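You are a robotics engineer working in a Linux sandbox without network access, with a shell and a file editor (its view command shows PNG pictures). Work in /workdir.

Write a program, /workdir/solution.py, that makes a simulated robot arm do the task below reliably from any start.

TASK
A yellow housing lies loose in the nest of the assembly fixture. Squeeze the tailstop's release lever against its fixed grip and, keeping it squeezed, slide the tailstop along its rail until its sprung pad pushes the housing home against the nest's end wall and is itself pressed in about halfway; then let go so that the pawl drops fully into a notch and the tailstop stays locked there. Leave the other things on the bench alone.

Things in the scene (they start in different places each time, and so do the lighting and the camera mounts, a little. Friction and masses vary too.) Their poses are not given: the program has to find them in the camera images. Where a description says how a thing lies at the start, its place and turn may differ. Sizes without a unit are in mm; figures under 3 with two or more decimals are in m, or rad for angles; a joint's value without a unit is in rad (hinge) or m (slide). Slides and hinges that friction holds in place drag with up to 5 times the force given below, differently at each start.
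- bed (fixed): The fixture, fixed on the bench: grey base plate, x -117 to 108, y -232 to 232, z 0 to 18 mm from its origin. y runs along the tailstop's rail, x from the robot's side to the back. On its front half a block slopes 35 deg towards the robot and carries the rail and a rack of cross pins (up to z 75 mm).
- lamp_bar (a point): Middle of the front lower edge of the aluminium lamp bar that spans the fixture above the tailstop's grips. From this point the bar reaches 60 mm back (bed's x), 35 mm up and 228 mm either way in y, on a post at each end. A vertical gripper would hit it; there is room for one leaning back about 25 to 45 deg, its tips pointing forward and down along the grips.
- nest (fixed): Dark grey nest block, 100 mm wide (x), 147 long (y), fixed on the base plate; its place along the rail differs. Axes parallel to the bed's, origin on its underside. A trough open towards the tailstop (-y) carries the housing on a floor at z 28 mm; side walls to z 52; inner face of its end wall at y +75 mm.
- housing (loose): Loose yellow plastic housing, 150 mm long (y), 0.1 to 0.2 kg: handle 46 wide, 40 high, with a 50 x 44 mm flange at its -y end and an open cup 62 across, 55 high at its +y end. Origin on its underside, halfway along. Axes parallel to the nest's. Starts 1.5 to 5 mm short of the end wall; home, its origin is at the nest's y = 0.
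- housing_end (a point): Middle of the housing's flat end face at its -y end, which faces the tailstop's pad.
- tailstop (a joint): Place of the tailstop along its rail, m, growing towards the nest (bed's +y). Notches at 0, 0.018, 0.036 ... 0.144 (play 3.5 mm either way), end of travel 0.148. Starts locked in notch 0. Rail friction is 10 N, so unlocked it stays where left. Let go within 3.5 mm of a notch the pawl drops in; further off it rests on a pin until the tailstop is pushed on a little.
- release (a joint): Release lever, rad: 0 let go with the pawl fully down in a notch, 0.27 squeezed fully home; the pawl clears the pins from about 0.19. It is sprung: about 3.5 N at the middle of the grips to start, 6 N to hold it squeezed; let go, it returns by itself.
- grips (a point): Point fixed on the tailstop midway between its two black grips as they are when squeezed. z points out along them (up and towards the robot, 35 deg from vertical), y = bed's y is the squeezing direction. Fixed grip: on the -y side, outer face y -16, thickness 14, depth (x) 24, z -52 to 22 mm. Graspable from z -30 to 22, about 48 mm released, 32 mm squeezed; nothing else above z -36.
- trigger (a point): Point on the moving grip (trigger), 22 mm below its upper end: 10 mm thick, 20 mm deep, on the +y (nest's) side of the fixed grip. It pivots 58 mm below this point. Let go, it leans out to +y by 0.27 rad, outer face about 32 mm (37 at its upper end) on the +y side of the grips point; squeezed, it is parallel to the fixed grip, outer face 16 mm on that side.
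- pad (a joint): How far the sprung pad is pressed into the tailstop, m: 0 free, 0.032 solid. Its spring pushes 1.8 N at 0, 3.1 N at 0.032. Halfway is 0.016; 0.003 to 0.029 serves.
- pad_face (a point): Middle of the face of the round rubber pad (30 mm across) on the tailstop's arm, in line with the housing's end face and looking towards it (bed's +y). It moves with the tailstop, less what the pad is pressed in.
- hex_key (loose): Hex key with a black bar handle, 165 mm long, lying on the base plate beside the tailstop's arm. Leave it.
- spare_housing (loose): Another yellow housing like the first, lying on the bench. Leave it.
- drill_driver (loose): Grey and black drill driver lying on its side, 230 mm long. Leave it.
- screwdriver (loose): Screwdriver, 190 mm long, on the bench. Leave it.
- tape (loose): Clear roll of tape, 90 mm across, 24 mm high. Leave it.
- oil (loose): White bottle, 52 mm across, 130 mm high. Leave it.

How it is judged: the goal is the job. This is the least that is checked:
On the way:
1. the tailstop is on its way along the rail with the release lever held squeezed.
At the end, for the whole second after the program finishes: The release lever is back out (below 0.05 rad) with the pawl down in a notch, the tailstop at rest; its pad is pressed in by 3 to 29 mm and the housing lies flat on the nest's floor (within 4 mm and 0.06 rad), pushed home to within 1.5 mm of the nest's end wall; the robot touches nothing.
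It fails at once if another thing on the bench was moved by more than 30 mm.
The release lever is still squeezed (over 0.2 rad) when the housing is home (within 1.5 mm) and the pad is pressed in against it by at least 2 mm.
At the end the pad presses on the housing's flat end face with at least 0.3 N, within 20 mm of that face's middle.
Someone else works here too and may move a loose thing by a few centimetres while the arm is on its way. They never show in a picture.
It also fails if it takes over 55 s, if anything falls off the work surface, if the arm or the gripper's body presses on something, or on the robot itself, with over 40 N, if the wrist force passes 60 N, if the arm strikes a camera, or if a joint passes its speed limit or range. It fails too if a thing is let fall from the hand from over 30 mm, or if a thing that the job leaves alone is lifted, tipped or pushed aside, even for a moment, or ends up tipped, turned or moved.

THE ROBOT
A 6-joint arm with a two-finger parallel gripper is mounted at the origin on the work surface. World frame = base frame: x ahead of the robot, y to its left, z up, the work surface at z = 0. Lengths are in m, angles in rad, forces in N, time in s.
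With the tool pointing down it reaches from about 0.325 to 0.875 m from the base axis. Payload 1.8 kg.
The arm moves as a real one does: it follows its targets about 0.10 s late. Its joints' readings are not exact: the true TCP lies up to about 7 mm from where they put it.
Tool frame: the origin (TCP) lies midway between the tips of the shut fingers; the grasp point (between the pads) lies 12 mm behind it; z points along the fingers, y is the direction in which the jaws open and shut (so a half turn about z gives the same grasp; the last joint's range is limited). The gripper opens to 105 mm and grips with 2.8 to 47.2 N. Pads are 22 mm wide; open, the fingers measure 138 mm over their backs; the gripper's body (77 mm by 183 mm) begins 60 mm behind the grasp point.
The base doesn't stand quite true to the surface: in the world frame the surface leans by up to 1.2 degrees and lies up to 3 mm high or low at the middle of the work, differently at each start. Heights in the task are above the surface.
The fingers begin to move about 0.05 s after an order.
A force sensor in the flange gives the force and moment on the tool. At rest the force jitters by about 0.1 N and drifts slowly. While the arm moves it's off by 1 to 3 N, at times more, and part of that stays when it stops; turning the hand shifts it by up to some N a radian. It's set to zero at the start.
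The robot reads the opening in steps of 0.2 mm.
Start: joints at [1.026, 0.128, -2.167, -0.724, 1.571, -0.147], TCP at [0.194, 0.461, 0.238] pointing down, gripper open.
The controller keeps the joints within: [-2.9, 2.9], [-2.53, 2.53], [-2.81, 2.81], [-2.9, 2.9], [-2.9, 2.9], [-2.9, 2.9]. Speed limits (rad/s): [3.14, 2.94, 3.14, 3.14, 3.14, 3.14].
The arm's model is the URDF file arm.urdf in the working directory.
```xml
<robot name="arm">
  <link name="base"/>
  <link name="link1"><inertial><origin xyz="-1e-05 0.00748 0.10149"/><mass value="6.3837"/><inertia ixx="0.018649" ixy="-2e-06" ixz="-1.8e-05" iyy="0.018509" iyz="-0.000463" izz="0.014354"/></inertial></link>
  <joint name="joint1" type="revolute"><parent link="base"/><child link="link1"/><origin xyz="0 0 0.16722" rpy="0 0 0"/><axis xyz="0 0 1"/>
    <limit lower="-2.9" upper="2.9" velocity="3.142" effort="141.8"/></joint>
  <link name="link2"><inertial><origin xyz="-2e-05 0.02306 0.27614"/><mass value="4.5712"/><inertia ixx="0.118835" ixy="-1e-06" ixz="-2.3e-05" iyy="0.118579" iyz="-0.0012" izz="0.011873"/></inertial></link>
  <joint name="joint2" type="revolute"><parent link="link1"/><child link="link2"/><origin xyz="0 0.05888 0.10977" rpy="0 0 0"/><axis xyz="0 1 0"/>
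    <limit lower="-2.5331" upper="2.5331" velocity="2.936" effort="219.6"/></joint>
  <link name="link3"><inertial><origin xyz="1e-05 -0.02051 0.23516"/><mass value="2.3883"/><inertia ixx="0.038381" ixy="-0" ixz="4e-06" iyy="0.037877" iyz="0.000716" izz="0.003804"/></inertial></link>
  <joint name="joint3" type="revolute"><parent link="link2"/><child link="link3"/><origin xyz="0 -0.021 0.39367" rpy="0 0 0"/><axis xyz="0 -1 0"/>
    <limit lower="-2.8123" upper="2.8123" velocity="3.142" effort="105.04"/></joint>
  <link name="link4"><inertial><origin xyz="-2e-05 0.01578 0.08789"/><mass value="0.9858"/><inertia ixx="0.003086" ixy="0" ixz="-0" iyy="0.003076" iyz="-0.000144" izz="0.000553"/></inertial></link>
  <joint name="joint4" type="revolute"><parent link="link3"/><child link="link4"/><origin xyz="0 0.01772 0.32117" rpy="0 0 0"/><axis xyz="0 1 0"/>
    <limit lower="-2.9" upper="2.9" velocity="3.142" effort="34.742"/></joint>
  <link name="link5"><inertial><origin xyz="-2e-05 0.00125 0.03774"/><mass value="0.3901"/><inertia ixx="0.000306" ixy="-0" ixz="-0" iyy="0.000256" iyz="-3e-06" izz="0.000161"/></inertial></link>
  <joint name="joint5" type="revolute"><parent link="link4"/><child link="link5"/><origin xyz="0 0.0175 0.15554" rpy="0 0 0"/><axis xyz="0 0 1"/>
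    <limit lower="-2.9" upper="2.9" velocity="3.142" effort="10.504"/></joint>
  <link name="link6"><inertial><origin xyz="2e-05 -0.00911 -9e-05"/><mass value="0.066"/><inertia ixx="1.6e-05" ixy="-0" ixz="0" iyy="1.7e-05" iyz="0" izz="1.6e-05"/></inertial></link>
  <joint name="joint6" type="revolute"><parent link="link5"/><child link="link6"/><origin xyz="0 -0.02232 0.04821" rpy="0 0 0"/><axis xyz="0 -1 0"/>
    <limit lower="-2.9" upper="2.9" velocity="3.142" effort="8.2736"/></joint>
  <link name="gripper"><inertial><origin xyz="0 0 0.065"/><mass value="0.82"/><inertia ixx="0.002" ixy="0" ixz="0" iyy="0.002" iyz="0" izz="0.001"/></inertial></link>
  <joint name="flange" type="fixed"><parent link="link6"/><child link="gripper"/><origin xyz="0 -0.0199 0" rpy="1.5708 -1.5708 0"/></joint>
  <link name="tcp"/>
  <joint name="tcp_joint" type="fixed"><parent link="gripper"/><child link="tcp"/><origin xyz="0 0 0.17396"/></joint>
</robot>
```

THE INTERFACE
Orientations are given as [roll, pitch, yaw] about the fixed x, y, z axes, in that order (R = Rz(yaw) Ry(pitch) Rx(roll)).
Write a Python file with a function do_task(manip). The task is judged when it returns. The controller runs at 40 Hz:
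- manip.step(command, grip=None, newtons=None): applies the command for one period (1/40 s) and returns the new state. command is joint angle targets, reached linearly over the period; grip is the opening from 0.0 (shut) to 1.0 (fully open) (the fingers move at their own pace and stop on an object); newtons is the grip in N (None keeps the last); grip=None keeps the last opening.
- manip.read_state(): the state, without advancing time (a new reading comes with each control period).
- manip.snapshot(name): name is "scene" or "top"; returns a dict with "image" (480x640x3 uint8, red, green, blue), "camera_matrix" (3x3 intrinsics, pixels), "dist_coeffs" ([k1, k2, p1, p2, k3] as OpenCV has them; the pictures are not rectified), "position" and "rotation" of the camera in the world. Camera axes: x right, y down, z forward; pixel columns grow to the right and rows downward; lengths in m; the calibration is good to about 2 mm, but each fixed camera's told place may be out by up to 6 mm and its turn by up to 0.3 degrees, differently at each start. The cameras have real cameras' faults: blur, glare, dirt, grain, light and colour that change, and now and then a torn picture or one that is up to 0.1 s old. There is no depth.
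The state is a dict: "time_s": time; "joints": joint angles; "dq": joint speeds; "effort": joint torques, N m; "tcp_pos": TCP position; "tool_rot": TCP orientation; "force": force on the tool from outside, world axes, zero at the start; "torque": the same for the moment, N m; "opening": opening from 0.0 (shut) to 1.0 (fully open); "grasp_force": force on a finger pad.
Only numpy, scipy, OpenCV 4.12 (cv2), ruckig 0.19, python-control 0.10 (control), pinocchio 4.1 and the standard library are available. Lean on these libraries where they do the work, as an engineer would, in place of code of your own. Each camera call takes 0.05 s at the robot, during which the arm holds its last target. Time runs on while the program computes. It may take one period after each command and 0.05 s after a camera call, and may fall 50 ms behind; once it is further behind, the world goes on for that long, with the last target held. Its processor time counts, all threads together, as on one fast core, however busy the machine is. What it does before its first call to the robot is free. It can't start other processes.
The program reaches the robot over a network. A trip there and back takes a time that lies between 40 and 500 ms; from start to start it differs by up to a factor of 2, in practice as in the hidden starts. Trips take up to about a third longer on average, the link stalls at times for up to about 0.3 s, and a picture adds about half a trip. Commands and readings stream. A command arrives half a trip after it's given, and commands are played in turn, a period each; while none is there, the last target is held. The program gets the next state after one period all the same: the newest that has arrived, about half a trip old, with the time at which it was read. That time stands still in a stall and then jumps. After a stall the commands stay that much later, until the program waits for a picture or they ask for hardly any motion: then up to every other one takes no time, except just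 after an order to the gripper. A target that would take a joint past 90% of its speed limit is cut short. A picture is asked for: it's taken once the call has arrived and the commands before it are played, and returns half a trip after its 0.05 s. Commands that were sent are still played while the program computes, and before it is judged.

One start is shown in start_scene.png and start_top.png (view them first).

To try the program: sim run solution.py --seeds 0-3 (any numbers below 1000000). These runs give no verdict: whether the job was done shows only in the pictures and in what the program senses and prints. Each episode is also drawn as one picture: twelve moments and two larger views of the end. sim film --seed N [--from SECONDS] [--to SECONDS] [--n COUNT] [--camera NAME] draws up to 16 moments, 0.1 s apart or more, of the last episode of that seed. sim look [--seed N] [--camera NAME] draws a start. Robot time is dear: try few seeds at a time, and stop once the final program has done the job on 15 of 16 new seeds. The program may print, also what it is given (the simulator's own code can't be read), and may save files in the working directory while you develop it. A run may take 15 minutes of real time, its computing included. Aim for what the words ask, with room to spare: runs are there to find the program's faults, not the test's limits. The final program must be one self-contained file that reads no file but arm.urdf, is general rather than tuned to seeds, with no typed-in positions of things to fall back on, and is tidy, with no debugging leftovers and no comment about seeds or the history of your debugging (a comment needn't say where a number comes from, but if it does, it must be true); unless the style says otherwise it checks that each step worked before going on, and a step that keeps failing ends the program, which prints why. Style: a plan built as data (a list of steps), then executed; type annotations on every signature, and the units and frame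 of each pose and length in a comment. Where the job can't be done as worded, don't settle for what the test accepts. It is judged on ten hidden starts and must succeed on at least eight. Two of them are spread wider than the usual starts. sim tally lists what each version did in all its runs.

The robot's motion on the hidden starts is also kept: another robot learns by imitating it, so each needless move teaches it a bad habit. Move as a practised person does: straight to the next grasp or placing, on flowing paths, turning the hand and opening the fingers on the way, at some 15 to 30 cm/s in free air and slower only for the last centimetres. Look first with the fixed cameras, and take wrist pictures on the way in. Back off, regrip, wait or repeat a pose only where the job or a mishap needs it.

View /workdir/start_scene.png

View /workdir/start_top.png

```bash
cd /workdir; ls -la; sim --help; sim run --help; sim look --help; sim film --help; nproc; python3 -c "import sys; print(sys.version)"; pip list 2>/dev/null
```

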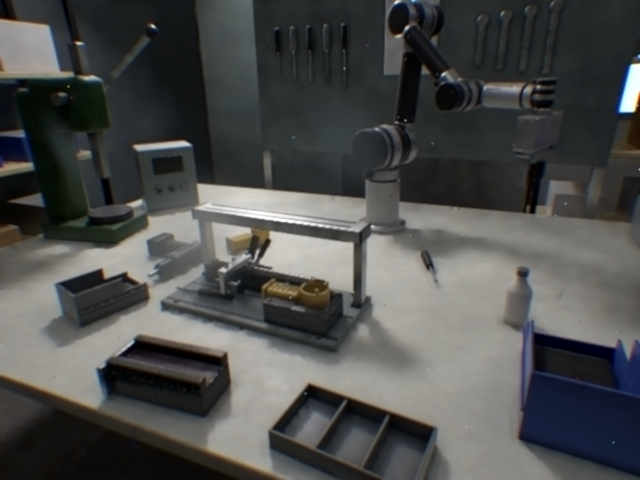

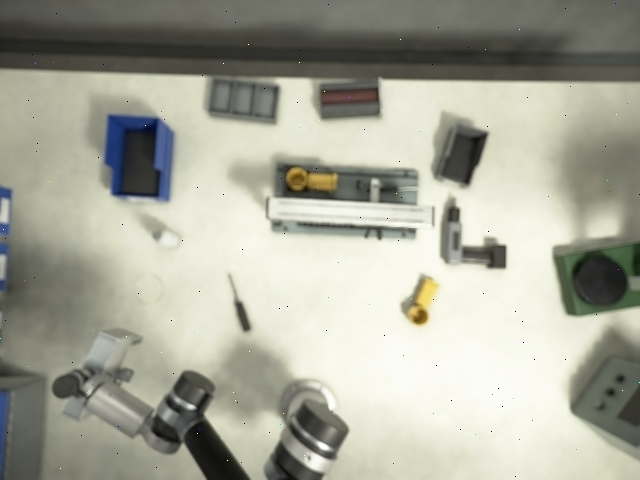

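```text
total 644
drwxr-xr-x  3 agent agent   4096 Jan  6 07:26 .
drwxr-xr-x 23 root  root    4096 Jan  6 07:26 ..
-rw-r--r--  1 agent agent   3051 Jan  1  1970 arm.urdf
drwxr-xr-x  2 agent agent   4096 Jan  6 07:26 pics
-rw-r--r--  1 agent agent 352027 Jan  1  1970 start_scene.png
-rw-r--r--  1 agent agent 289784 Jan  1  1970 start_top.png
usage: sim [-h] {run,look,film,tally} ...

positional arguments:
  {run,look,film,tally}

options:
  -h, --help            show this help message and exit
usage: sim run [-h] [--seeds SEEDS] [--film] program

positional arguments:
  program

options:
  -h, --help     show this help message and exit
  --seeds SEEDS
  --film
usage: sim look [-h] [--seed SEED] [--camera CAMERA]

options:
  -h, --help       show this help message and exit
  --seed SEED
  --camera CAMERA
usage: sim film [-h] [--seed SEED] [--from START] [--to STOP] [--n N]
                [--camera CAMERA]

options:
  -h, --help       show this help message and exit
  --seed SEED
  --from START
  --to STOP
  --n N
  --camera CAMERA
4
3.13.15 (main, Aug  5 2026, 12:25:43) [GCC 15.3.0]
```

```bash
cd /workdir; for s in 0 1 2 3; do sim look --seed $s; done; sim look --seed 0 --camera foo; ls -la pics; sim tally; python3 -c "import matplotlib"; python3 -c "import PIL"
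```

```text
picture: /workdir/pics/look_1.png
picture: /workdir/pics/look_2.png
picture: /workdir/pics/look_3.png
picture: /workdir/pics/look_4.png
total 1444
drwxr-xr-x 2 agent agent   4096 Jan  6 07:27 .
drwxr-xr-x 3 agent agent   4096 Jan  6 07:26 ..
-rw-r--r-- 1 agent agent 407558 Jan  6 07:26 look_1.png
-rw-r--r-- 1 agent agent 350468 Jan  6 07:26 look_2.png
-rw-r--r-- 1 agent agent 355442 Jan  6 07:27 look_3.png
-rw-r--r-- 1 agent agent 349472 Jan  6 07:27 look_4.png
no runs yet
refused: cameras: scene, top
```

```bash
cd /workdir; mkdir -p data; cat > cap.py <<'E'
import numpy as np, pickle, time, os
def do_task(manip):
    out=[]
    s=manip.read_state(); print(s)
    for k in range(3):
        for n in ("top","scene"):
            p=manip.snapshot(n); p['name']=n; out.append(p)
            print(n, manip.read_state()['time_s'])
    for p in out[:2]: print({k:v for k,v in p.items() if k!='image'})
    i=0
    while os.path.exists(f'data/cap{i}.pkl'): i+=1
    pickle.dump(out,open(f'data/cap{i}.pkl','wb')); print('saved',i)
E
sim run cap.py --seeds 0-5; ls data pics
```

View /workdir/pics/look_1.png

```text
seed 0: ran (3.38 s)
  peaks (forces smoothed over 0.04 s; joint_speed as a share of its limit): {'wrist_N': 0.01, 'joint_speed': 0.0}
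  printed:
    {'time_s': 0.0, 'joints': array([ 1.02629901,  0.12881484, -2.16787503, -0.72374046,  1.57080447,
           -0.14670794]), 'dq': array([ 0.00113896, -0.00056414, -0.0021483 , -0.00132712, -0.00178359,
            0.00021531]), 'effort': array([-1.17771108e-02, -2.57771345e+01,  1.25270005e+01, -3.31918046e+00,
           -1.78863506e-02,  2.02823920e-02]), 'tcp_pos': array([0.1933867 , 0.46047843, 0.23758626]), 'tool_rot': array([-3.14126986e+00,  2.12876592e-03,  1.17300729e+00]), 'force': array([0., 0., 0.]), 'torque': array([-3.21823265e-05, -4.52815616e-04,  2.73912875e-04]), 'grasp_force': 0.0, 'opening': 1.0007213363705392}
    top 0.2417
    scene 0.575
    top 0.9
    scene 1.2667
    top 1.5917
    scene 1.9833
    {'camera_matrix': array([[397.3,   0. , 322.7],
           [  0. , 397.3, 247.2],
           [  0. ,   0. ,   1. ]]), 'dist_coeffs': array([0.0292, 0.    , 0.    , 0.    , 0.    ]), 'position': array([ 0.39163179, -0.04609692,  1.26208753]), 'rotation': array([-3.04819373,  0.00902834, -1.57814533]), 'name': 'top'}
    {'camera_matrix': array([[425.72,   0.  , 319.5 ],
           [  0.  , 425.72, 239.5 ],
           [  0.  ,   0.  ,   1.  ]]), 'dist_coeffs': array([-0.05,  0.06,  0.  ,  0.  ,  0.  ]), 'position': array([1.41578907, 0.35028734, 0.55987446]), 'rotation': array([-1.98469773, -0.01872243,  1.95863363]), 'name': 'scene'}
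    saved 3
seed 1: ran (2.77 s)
  peaks (forces smoothed over 0.04 s; joint_speed as a share of its limit): {'wrist_N': 0.01, 'joint_speed': 0.0}
  printed:
    {'time_s': 0.0, 'joints': array([ 1.02631109,  0.12880153, -2.16789241, -0.72374347,  1.57080912,
           -0.14669818]), 'dq': array([-0.00028517,  0.00034899, -0.00164783, -0.00010973,  0.00233401,
            0.00194984]), 'effort': array([ -0.24131798, -16.50085844,  19.26251054,  -3.32755743,
             0.03168078,   0.04698982]), 'tcp_pos': array([0.19337701, 0.46047591, 0.23758574]), 'tool_rot': array([-3.14126512e+00,  2.12913054e-03,  1.17300961e+00]), 'force': array([0., 0., 0.]), 'torque': array([0.00524839, 0.00349873, 0.00197765]), 'grasp_force': 0.0, 'opening': 1.0007213363705392}
    top 0.175
    scene 0.4333
    top 0.6833
    scene 0.9333
    top 1.175
    scene 1.4083
    {'camera_matrix': array([[397.3,   0. , 322.7],
           [  0. , 397.3, 247.2],
           [  0. ,   0. ,   1. ]]), 'dist_coeffs': array([0.0292, 0.    , 0.    , 0.    , 0.    ]), 'position': array([ 0.39491989, -0.02006897,  1.28223169]), 'rotation': array([-3.05477343e+00,  1.33016981e-03, -1.59092795e+00]), 'name': 'top'}
    {'camera_matrix': array([[425.72,   0.  , 319.5 ],
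           [  0.  , 425.72, 239.5 ],
           [  0.  ,   0.  ,   1.  ]]), 'dist_coeffs': array([-0.05,  0.06,  0.  ,  0.  ,  0.  ]), 'position': array([1.42676738, 0.3356393 , 0.49897657]), 'rotation': array([-1.94226743, -0.01327049,  1.9298217 ]), 'name': 'scene'}
    saved 2
seed 2: ran (2.62 s)
  peaks (forces smoothed over 0.04 s; joint_speed as a share of its limit): {'wrist_N': 0.01, 'joint_speed': 0.0}
  printed:
    {'time_s': 0.0, 'joints': array([ 1.02630506,  0.12882194, -2.16787465, -0.72374083,  1.57080094,
           -0.1466959 ]), 'dq': array([-0.00071484, -0.00094003,  0.00152816,  0.00081857,  0.00164641,
           -0.00191986]), 'effort': array([ 4.89616803e-02, -2.60247050e+01,  1.24849029e+01, -3.31637375e+00,
           -1.16789744e-02, -3.62601400e-02]), 'tcp_pos': array([0.19338454, 0.46047918, 0.237583  ]), 'tool_rot': array([-3.14127244e+00,  2.13556039e-03,  1.17300130e+00]), 'force': array([0., 0., 0.]), 'torque': array([-8.05687484e-05,  7.62476471e-04,  5.74978514e-04]), 'grasp_force': 0.0, 'opening': 1.0007213363705392}
    top 0.2333
    scene 0.4417
    top 0.65
    scene 0.85
    top 1.0667
    scene 1.2667
    {'camera_matrix': array([[397.3,   0. , 322.7],
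           [  0. , 397.3, 247.2],
           [  0. ,   0. ,   1. ]]), 'dist_coeffs': array([0.0292, 0.    , 0.    , 0.    , 0.    ]), 'position': array([ 0.38059605, -0.02235652,  1.28508559]), 'rotation': array([-3.03937107, -0.01238551, -1.5562929 ]), 'name': 'top'}
    {'camera_matrix': array([[425.72,   0.  , 319.5 ],
           [  0.  , 425.72, 239.5 ],
           [  0.  ,   0.  ,   1.  ]]), 'dist_coeffs': array([-0.05,  0.06,  0.  ,  0.  ,  0.  ]), 'position': array([1.43298321, 0.35511928, 0.54712376]), 'rotation': array([-1.97984238,  0.01078679,  1.96300991]), 'name': 'scene'}
    saved 1
seed 3: ran (2.63 s)
  peaks (forces smoothed over 0.04 s; joint_speed as a share of its limit): {'wrist_N': 0.01, 'joint_speed': 0.0}
  printed:
    {'time_s': 0.0, 'joints': array([ 1.02629018,  0.12882249, -2.16787714, -0.72374097,  1.57080058,
           -0.14670077]), 'dq': array([-0.00111788,  0.00099834,  0.00025863,  0.00174565, -0.00022628,
           -0.00118928]), 'effort': array([ 3.21187654e-01, -2.61450484e+01,  1.24587985e+01, -3.25824587e+00,
            2.78680621e-02, -6.90829454e-03]), 'tcp_pos': array([0.19339091, 0.46047535, 0.23758165]), 'tool_rot': array([-3.14127236e+00,  2.13848764e-03,  1.17299129e+00]), 'force': array([0., 0., 0.]), 'torque': array([-0.00413177,  0.00064715,  0.00314975]), 'grasp_force': 0.0, 'opening': 1.0007213363705392}
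    top 0.1583
    scene 0.4
    top 0.6083
    scene 0.825
    top 1.0417
    scene 1.2833
    {'camera_matrix': array([[397.3,   0. , 322.7],
           [  0. , 397.3, 247.2],
           [  0. ,   0. ,   1. ]]), 'dist_coeffs': array([0.0292, 0.    , 0.    , 0.    , 0.    ]), 'position': array([ 0.37264809, -0.02871288,  1.28237252]), 'rotation': array([-3.05289181,  0.01376174, -1.54719231]), 'name': 'top'}
    {'camera_matrix': array([[425.72,   0.  , 319.5 ],
           [  0.  , 425.72, 239.5 ],
           [  0.  ,   0.  ,   1.  ]]), 'dist_coeffs': array([-0.05,  0.06,  0.  ,  0.  ,  0.  ]), 'position': array([1.42322028, 0.34405425, 0.55877869]), 'rotation': array([-1.99526228,  0.00952789,  1.95366683]), 'name': 'scene'}
    saved 0
seed 4: ran (3.15 s)
  peaks (forces smoothed over 0.04 s; joint_speed as a share of its limit): {'wrist_N': 0.01, 'joint_speed': 0.0}
  printed:
    {'time_s': 0.0, 'joints': array([ 1.02630878,  0.12880211, -2.16789098, -0.72373783,  1.57080737,
           -0.14670037]), 'dq': array([-0.00038807,  0.0005338 , -0.00087459, -0.00091769, -0.00107271,
            0.00044919]), 'effort': array([ -0.16803759, -25.34303551,  12.68088262,  -3.31642411,
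            -0.06012716,  -0.02762446]), 'tcp_pos': array([0.19337808, 0.46047472, 0.23758494]), 'tool_rot': array([-3.14126615e+00,  2.13413447e-03,  1.17300948e+00]), 'force': array([0., 0., 0.]), 'torque': array([ 0.00073294, -0.00137085,  0.00641489]), 'grasp_force': 0.0, 'opening': 1.0007213363705392}
    top 0.2417
    scene 0.5667
    top 0.85
    scene 1.125
    top 1.4583
    scene 1.7667
    {'camera_matrix': array([[397.3,   0. , 322.7],
           [  0. , 397.3, 247.2],
           [  0. ,   0. ,   1. ]]), 'dist_coeffs': array([0.0292, 0.    , 0.    , 0.    , 0.    ]), 'position': array([ 0.38986534, -0.03003766,  1.28828283]), 'rotation': array([-3.04669485,  0.01124016, -1.55894313]), 'name': 'top'}
    {'camera_matrix': array([[425.72,   0.  , 319.5 ],
           [  0.  , 425.72, 239.5 ],
           [  0.  ,   0.  ,   1.  ]]), 'dist_coeffs': array([-0.05,  0.06,  0.  ,  0.  ,  0.  ]), 'position': array([1.43799155, 0.37419065, 0.53049649]), 'rotation': array([-1.94174441,  0.00710341,  1.9438218 ]), 'name': 'scene'}
    saved 4
seed 5: ran (3.7 s)
  peaks (forces smoothed over 0.04 s; joint_speed as a share of its limit): {'wrist_N': 0.01, 'joint_speed': 0.0}
  printed:
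    {'time_s': 0.0, 'joints': array([ 1.0263049 ,  0.12881895, -2.1678759 , -0.72374668,  1.57080831,
           -0.14670529]), 'dq': array([ 0.00038155,  0.00226797, -0.00086486, -0.0022144 ,  0.00055932,
           -0.00029675]), 'effort': array([ -0.03470965, -17.17511555,  18.85738631,  -3.27262768,
            -0.07453701,   0.02352622]), 'tcp_pos': array([0.19338369, 0.46048069, 0.23758511]), 'tool_rot': array([-3.14126625e+00,  2.12697900e-03,  1.17301052e+00]), 'force': array([0., 0., 0.]), 'torque': array([-0.00617364, -0.00217134, -0.0005267 ]), 'grasp_force': 0.0, 'opening': 1.0007213363705392}
    top 0.4167
    scene 0.7833
    top 1.15
    scene 1.4833
    top 1.8667
    scene 2.2667
    {'camera_matrix': array([[397.3,   0. , 322.7],
           [  0. , 397.3, 247.2],
           [  0. ,   0. ,   1. ]]), 'dist_coeffs': array([0.0292, 0.    , 0.    , 0.    , 0.    ]), 'position': array([ 0.38411314, -0.03147892,  1.27089643]), 'rotation': array([-3.05298302e+00, -2.24151590e-04, -1.58697264e+00]), 'name': 'top'}
    {'camera_matrix': array([[425.72,   0.  , 319.5 ],
           [  0.  , 425.72, 239.5 ],
           [  0.  ,   0.  ,   1.  ]]), 'dist_coeffs': array([-0.05,  0.06,  0.  ,  0.  ,  0.  ]), 'position': array([1.42211979, 0.3349855 , 0.54422868]), 'rotation': array([-1.96857283, -0.03716888,  1.96751294]), 'name': 'scene'}
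    saved 5
6 run
data:
cap0.pkl
cap1.pkl
cap2.pkl
cap3.pkl
cap4.pkl
cap5.pkl

pics:
look_1.png
look_2.png
look_3.png
look_4.png
```

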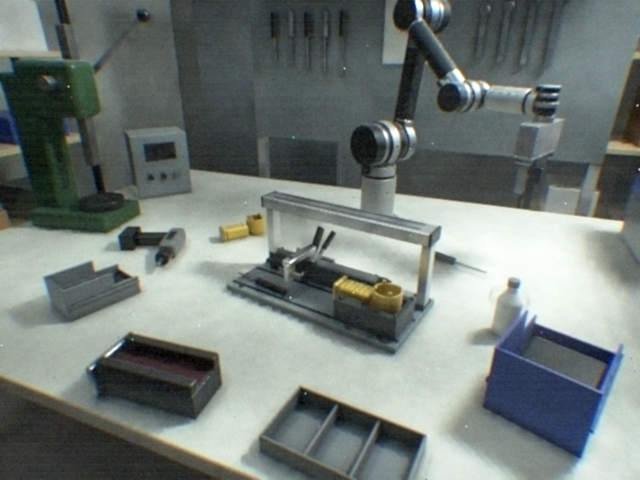

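```bash
cd /workdir; cat > util.py <<'E'
import numpy as np, cv2, pickle
from scipy.spatial.transform import Rotation as Ro
def proj(p,P):
    R=Ro.from_euler('xyz',p['rotation']).as_matrix(); Pc=(np.atleast_2d(P)-p['position'])@R
    return cv2.projectPoints(Pc,np.zeros(3),np.zeros(3),p['camera_matrix'],p['dist_coeffs'])[0][:,0]
E
cat > v1.py <<'E'
from util import *
for name,w,h,s in (('top',220,130,4),('scene',260,190,3)):
    T=[]
    for i in range(6):
        d=[p for p in pickle.load(open(f'data/cap{i}.pkl','rb')) if p['name']==name]
        im=d[0]['image']; u,v=proj(d[0],[.66,-.08,.08])[0].astype(int)
        c=im[v-h//2:v+h//2,u-w//2:u+w//2,::-1]
        T.append(cv2.resize(c,None,fx=s,fy=s,interpolation=cv2.INTER_CUBIC))
    cv2.imwrite(f'pics/m_{name}.png',np.vstack([np.hstack(T[k:k+2]) for k in (0,2,4)]))
E
python3 v1.py
```

View /workdir/pics/m_top.png

View /workdir/pics/m_scene.png

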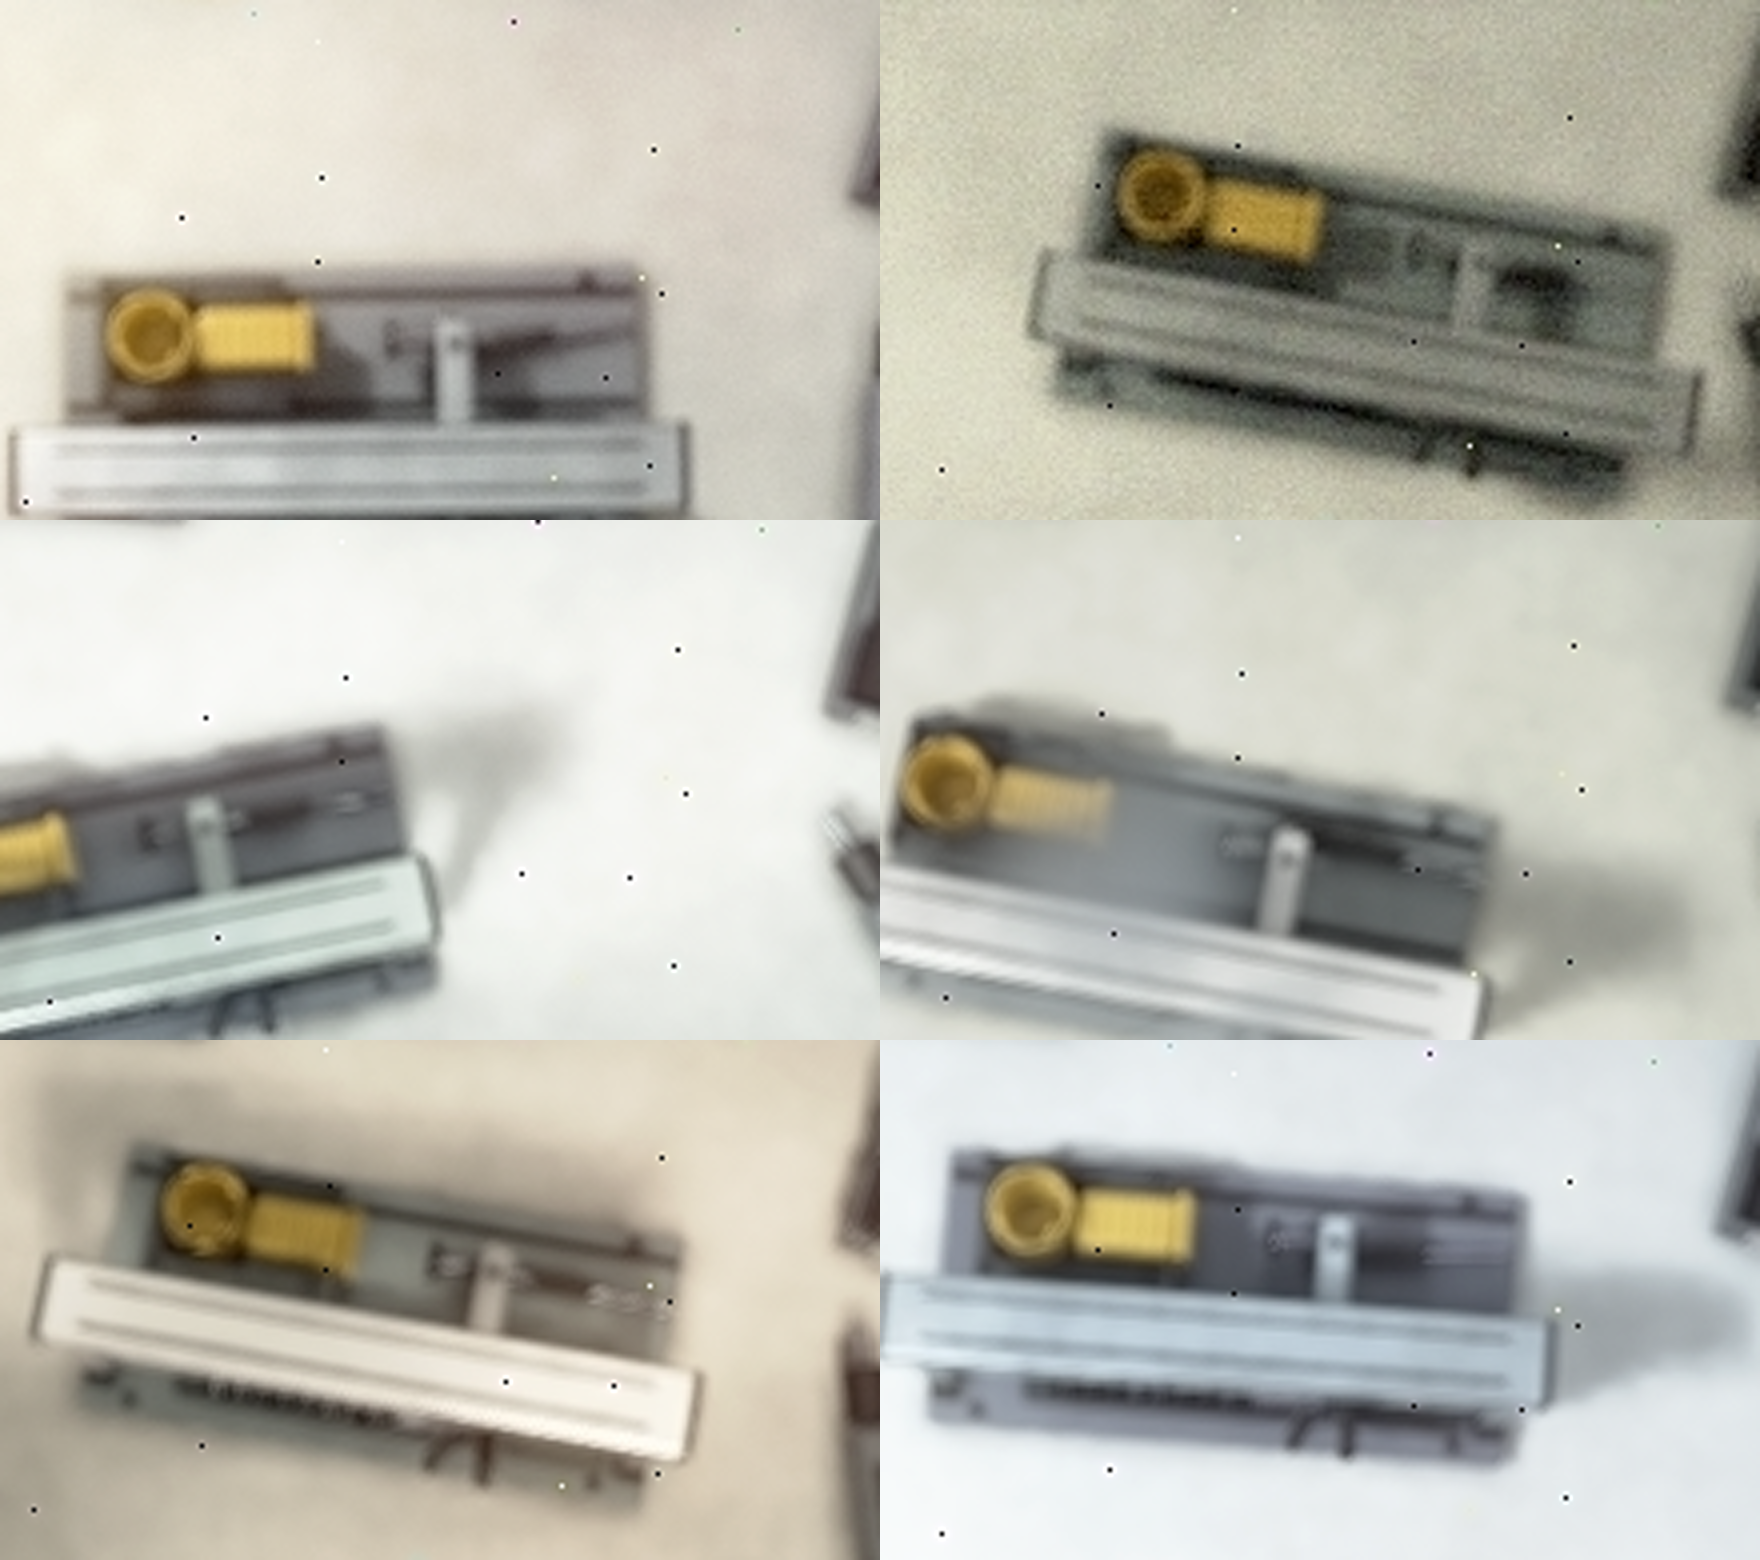

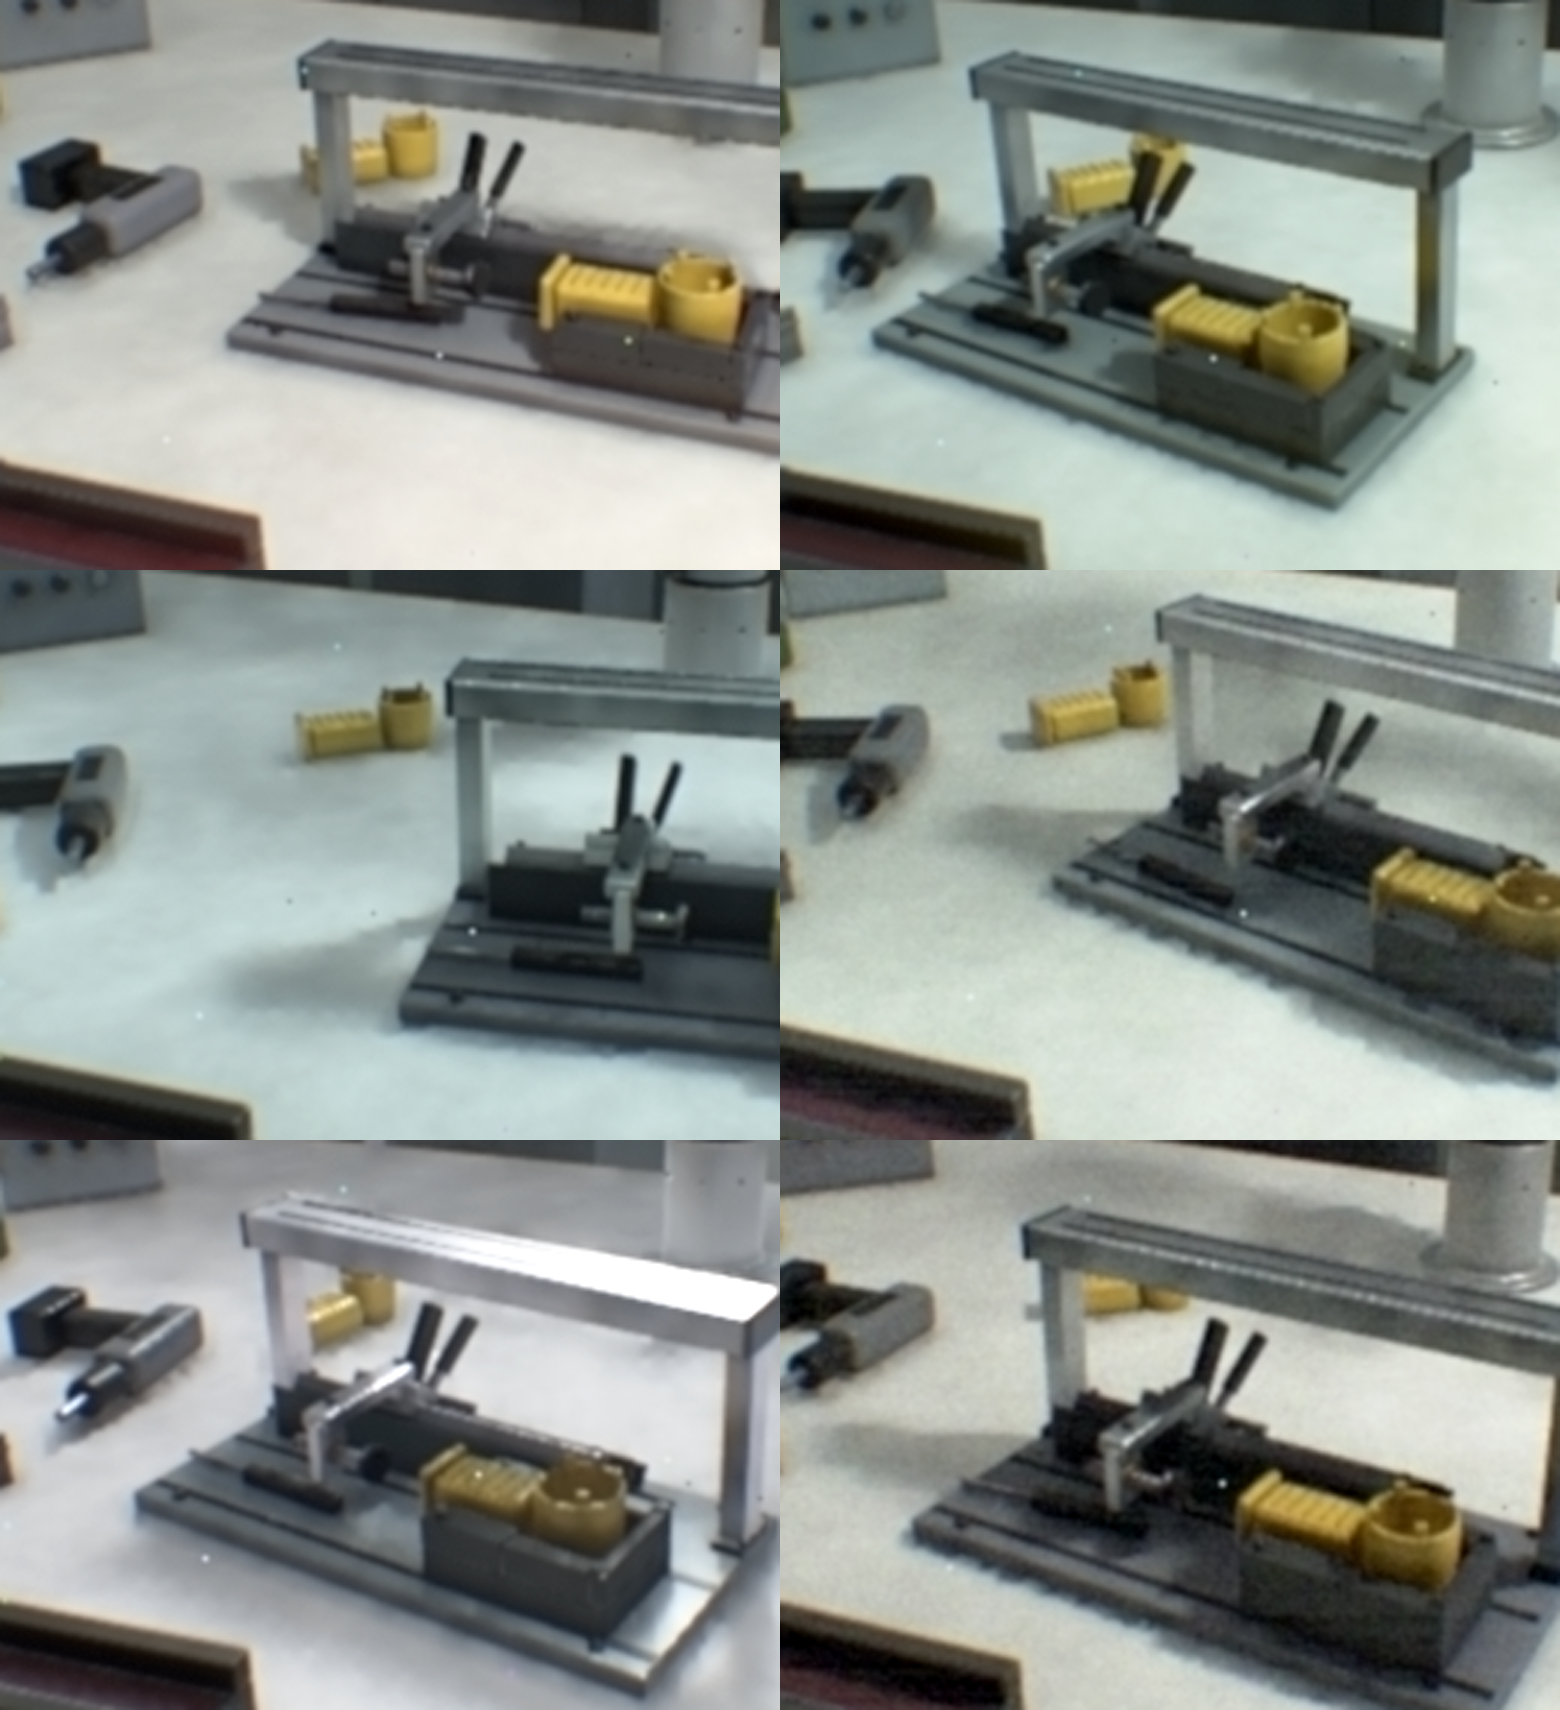

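```bash
cd /workdir; cat > v2.py <<'E'
from util import *
import sys
def big(i,name,c,w,h,s):
    d=[p for p in pickle.load(open(f'data/cap{i}.pkl','rb')) if p['name']==name]
    im=np.mean([p['image'] for p in d],0)
    u0,v0=c
    a=im[v0:v0+h,u0:u0+w,::-1]; a=(255*(a/255)**0.7).astype(np.uint8)
    a=cv2.resize(a,None,fx=s,fy=s,interpolation=cv2.INTER_CUBIC)
    for u in range((u0+9)//10*10,u0+w,10):
        x=int((u-u0+.5)*s); cv2.line(a,(x,0),(x,10),(0,0,255)); cv2.putText(a,str(u),(x-12,22),0,.4,(0,0,255))
    for v in range((v0+9)//10*10,v0+h,10):
        y=int((v-v0+.5)*s); cv2.line(a,(0,y),(10,y),(0,0,255)); cv2.putText(a,str(v),(12,y+4),0,.4,(0,0,255))
    return a
for i in (4,2):
  for name,w,h in(('scene',250,190),('top',250,120)):
    d=[p for p in pickle.load(open(f'data/cap{i}.pkl','rb')) if p['name']==name][0]
    u,v=proj(d,[.66,-.08,.08] if i==4 else [.64,.05,.08])[0].astype(int); print(i,name,u-w//2,v-h//2)
    cv2.imwrite(f'pics/b_{i}_{name}.png',big(i,name,(u-w//2,v-h//2),w,h,6))
E
python3 v2.py
```

View /workdir/pics/b_4_scene.png

View /workdir/pics/b_4_top.png

View /workdir/pics/b_2_scene.png

```text
4 scene 136 186
4 top 219 137
2 scene 196 184
2 top 173 142
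```

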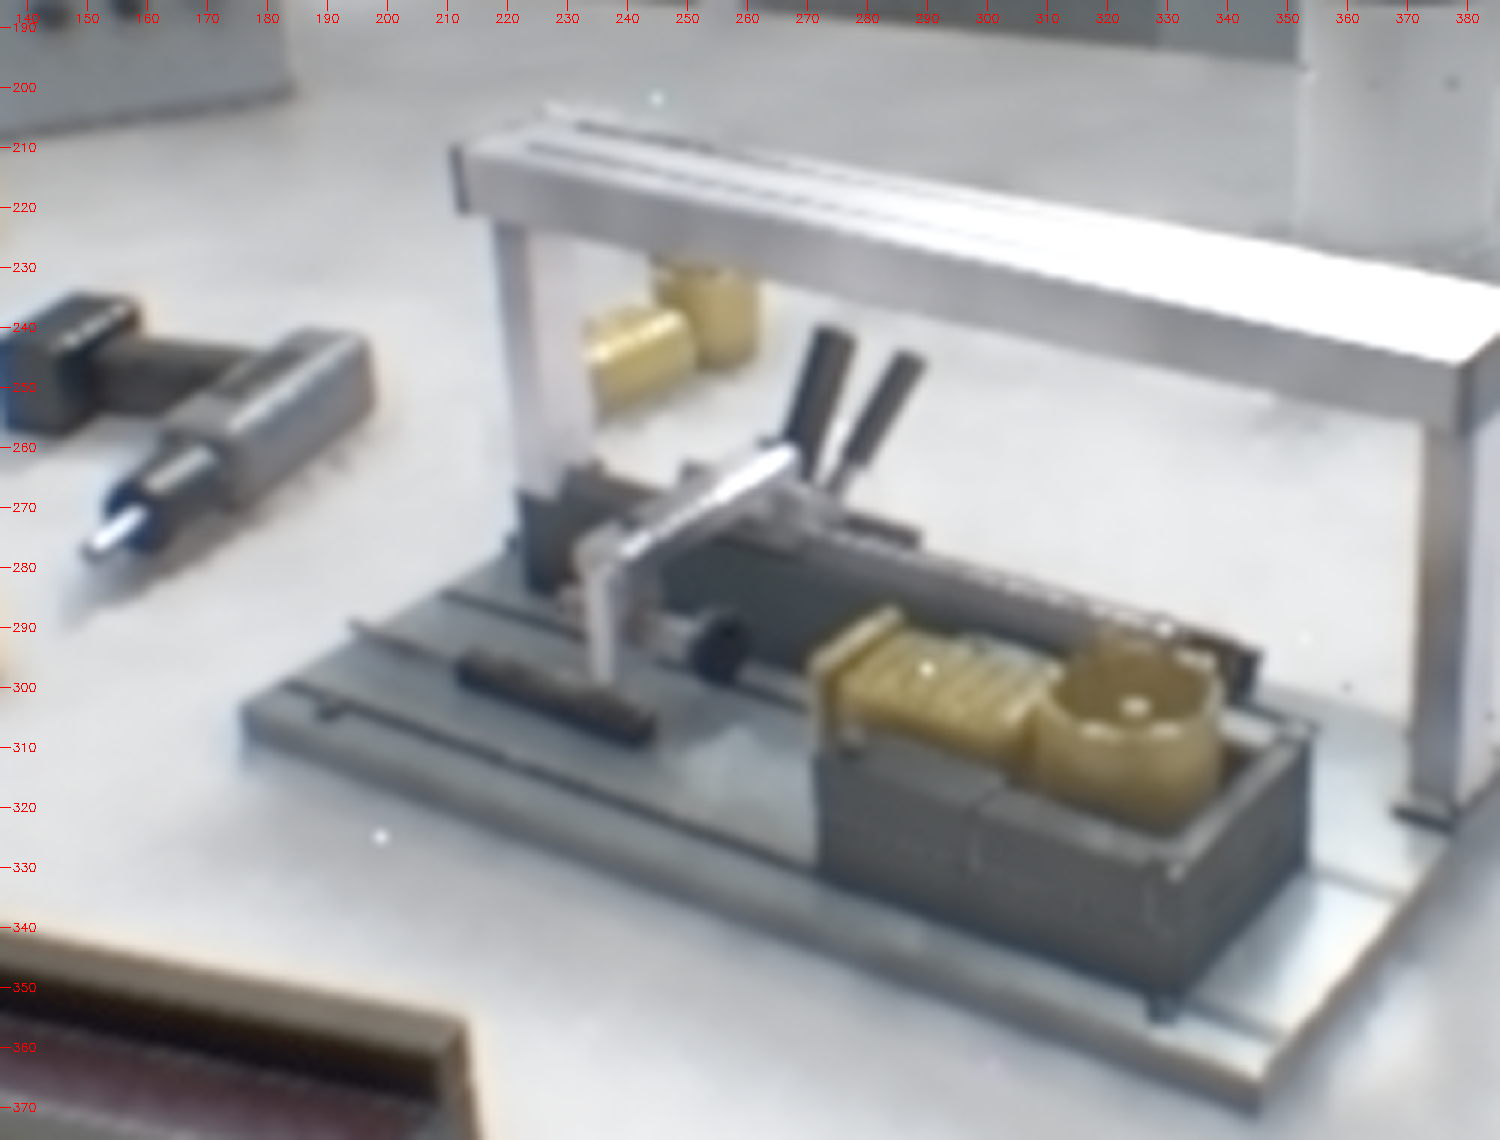

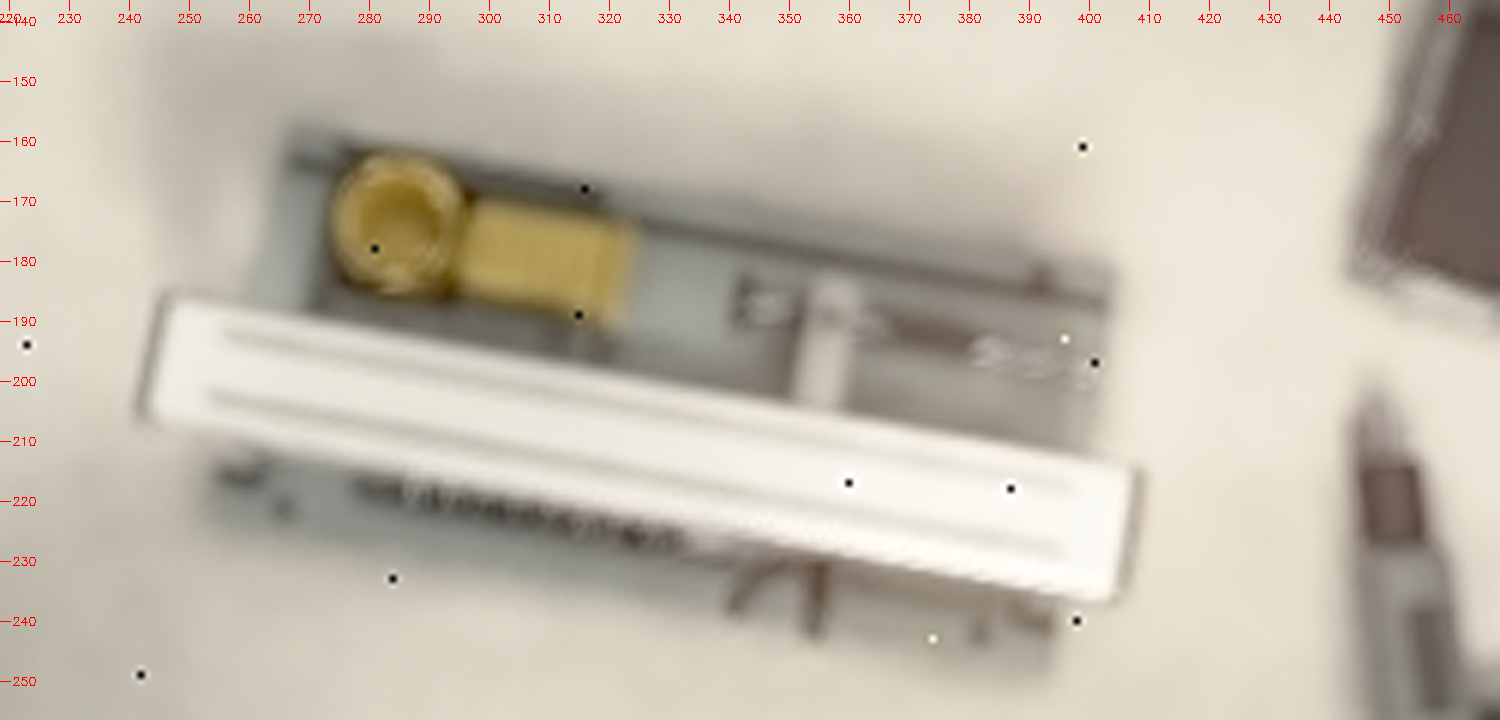

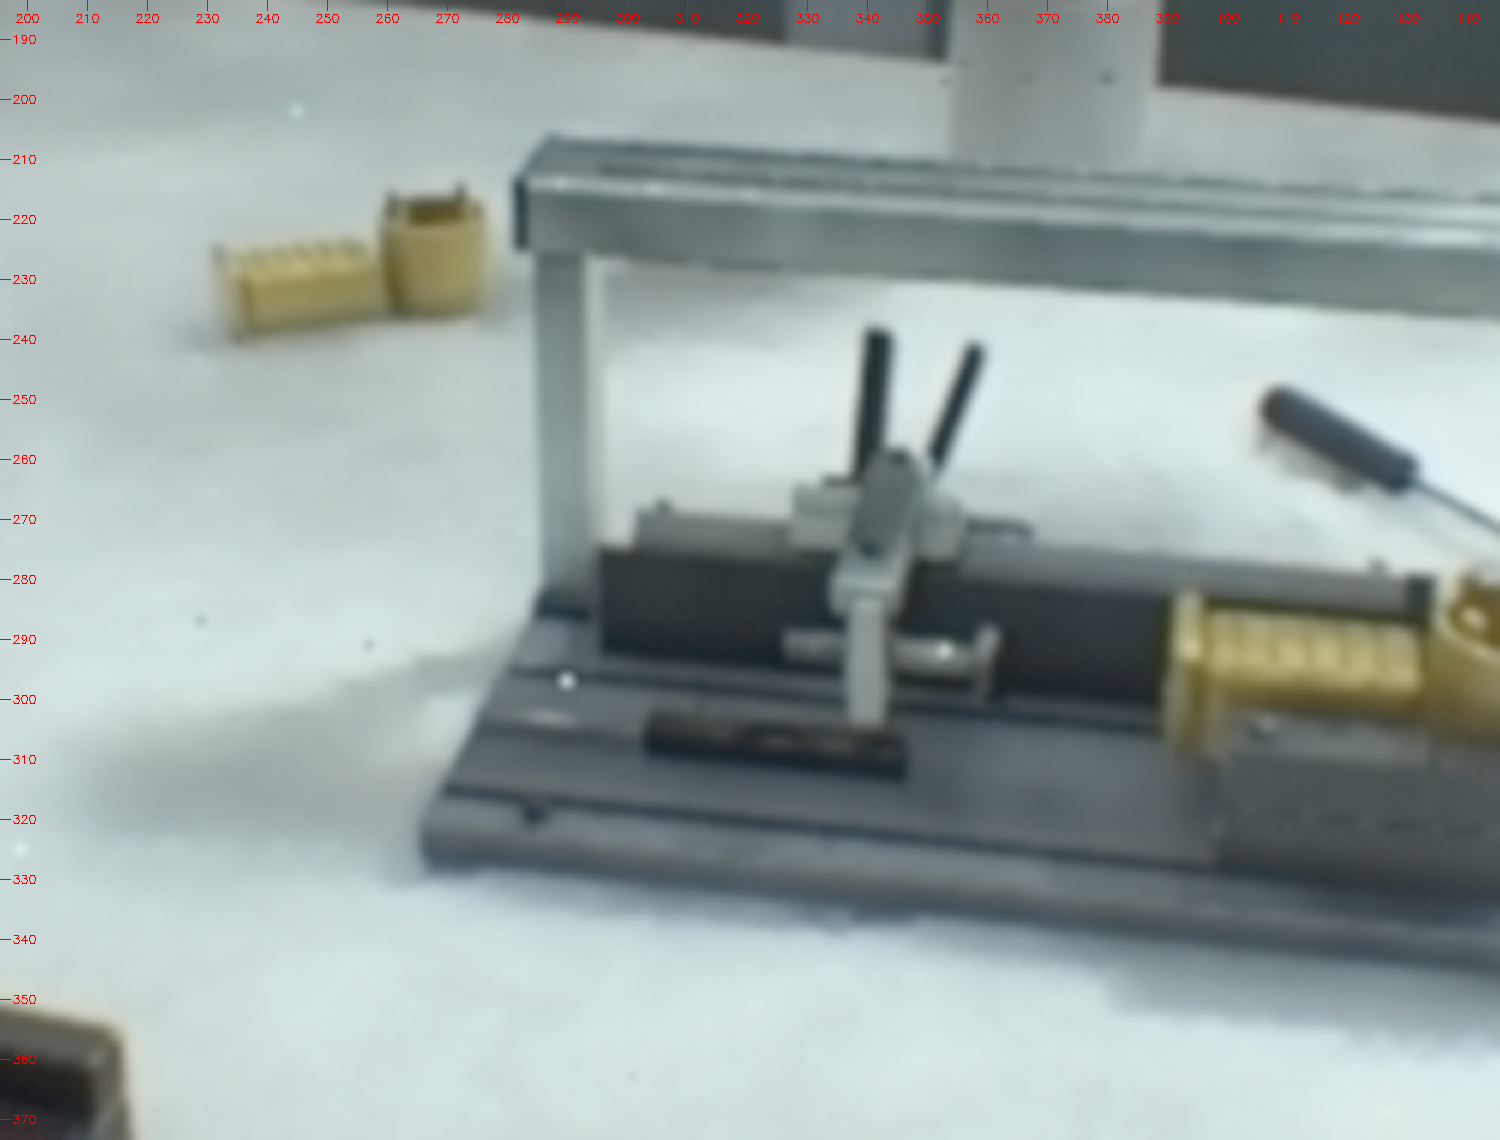

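```bash
cd /workdir; cat > tri.py <<'E'
from util import *
from scipy.optimize import least_squares
np.set_printoptions(precision=1,suppress=True)
d=pickle.load(open('data/cap4.pkl','rb')); T,S=d[0],d[1]
s=lambda x,y:np.array([136+x/6-.5,186+y/6-.5]); t=lambda x,y:np.array([219+x/6-.5,137+y/6-.5])
def W(p,P): return Ro.from_rotvec(p[3:6]).apply(np.array(P)/1e3)+p[:3]
obs=[(S,[108,-232,18],s(243,708)),(S,[108,-232,0],s(245,745)),(S,[108,232,0],s(1258,1118)),(S,[108,232,18],s(1262,1075)),
(T,[108,232,18],t(287,122)),(T,[108,-232,18],t(1120,262)),(T,[-117,232,10],t(198,522)),(T,[-117,-232,10],t(1048,682))]
r=least_squares(lambda p:np.concatenate([proj(c,W(p,P))[0]-u for c,P,u in obs]+[p[3:5]*50]),[.6,0,0,0,0,0]); p=r.x; print(p*1e3,r.fun)
def tri(n,us,ut=None,**fix):
    def f(P):
        e=[proj(S,W(p,P))[0]-us] if us is not None else []
        if ut is not None:e.append(proj(T,W(p,P))[0]-ut)
        e+= [[P['xyz'.index(k)]-v] for k,v in fix.items()]
        return np.concatenate(e)
    r=least_squares(f,[0,0,50.]); print(n,r.x,r.fun)
tri('bar back -y top',s(452,146),t(1143,468))
tri('bar back +y top',s(1466,365),t(163,293))
tri('bar front -y top',s(548,105),t(1118,603))
tri('fixed tip',s(836,330),t(813,636))
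tri('trig tip',s(910,355),t(733,612))
tri('pad',s(722,652),t(742,300))
tri('arm end',s(600,548),t(835,285))
tri('cup',s(1132,690),t(400,220))
tri('flange back top',s(812,657),t(638,222))
tri('nest back +y bottom',s(1165,1000),z=18)
tri('nest back -y bottom',s(818,872),z=18)
tri('nest front +y bottom',s(1310,868),z=18)
tri('nest back +y top',s(1170,875),z=70)
tri('nest front +y top',s(1312,728),z=70)
tri('slot1 a',s(283,684),z=18);tri('slot1 b',s(1285,1040),z=18)
tri('slot2 a',s(440,593),z=18);tri('slot2 b',s(1400,895),z=18)
tri('block -y bottom',s(527,590),z=18)
tri('post+ back bottom l',s(1410,800),z=24);tri('post+ back bottom r',s(1457,812),z=24)
tri('barslot1',None,t(225,330),z=215);tri('barslot2',None,t(208,395),z=215);tri('barslot2',None,t(1062,550),z=215)
E
python3 tri.py
```

```text
[ 661.7  -33.7    1.5    7.2    0.2 -170.3] [-0.2 -0.3  0.5  0.   0.4  0.4 -0.2 -0.2 -0.8 -0.6  0.3  1.1  0.9  0.
  0.4 -0.9  0.4  0. ]
bar back -y top [ -38.1 -227.7  214.5] [ 0.9  0.2  0.8 -0.5]
bar back +y top [-38.6 230.  206. ] [ 0.2 -0.   0.3 -0.1]
bar front -y top [-100.1 -227.9  216.1] [ 1.7  0.3  1.5 -0.9]
fixed tip [-129.6 -100.   125. ] [ 1.2  0.1  1.2 -0.6]
trig tip [-125.3  -58.7  122.9] [ 0.9  0.   1.  -0.4]
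pad [ 42.1 -33.   65.6] [ 0.1  0.   0.1 -0. ]
arm end [ 50.8 -80.1 101.3] [ 0.7  0.1  0.9 -0.5]
cup [ 42.2 146.5  99.4] [-0.2  0.  -0.3  0.1]
flange back top [65.2 27.8 90.9] [-0.3 -0.  -0.4  0.2]
nest back +y bottom [ 89.8 186.8  18. ] [-0.  0.  0.]
nest back -y bottom [86.4 42.1 18. ] [0. 0. 0.]
nest front +y bottom [ -3.4 192.7  18. ] [0. 0. 0.]
nest back +y top [ 93.9 191.2  70. ] [0. 0. 0.]
nest front +y top [-11.  188.7  70. ] [0. 0. 0.]
slot1 a [  86.6 -231.8   18. ] [0. 0. 0.]
slot1 b [ 89.  230.6  18. ] [ 0. -0.  0.]
slot2 a [  -5.8 -234.7   18. ] [0. 0. 0.]
slot2 b [ -3.8 227.7  18. ] [-0.  0.  0.]
block -y bottom [ -27.1 -203.2   18. ] [0. 0. 0.]
post+ back bottom l [-53.4 208.4  24. ] [0. 0. 0.]
post+ back bottom r [-54.4 226.7  24. ] [0. 0. 0.]
barslot1 [-52.6 197.3 215. ] [ 0. -0.  0.]
barslot2 [-83.6 199.  215. ] [0. 0. 0.]
barslot2 [ -83.7 -195.7  215. ] [0. 0. 0.]
```

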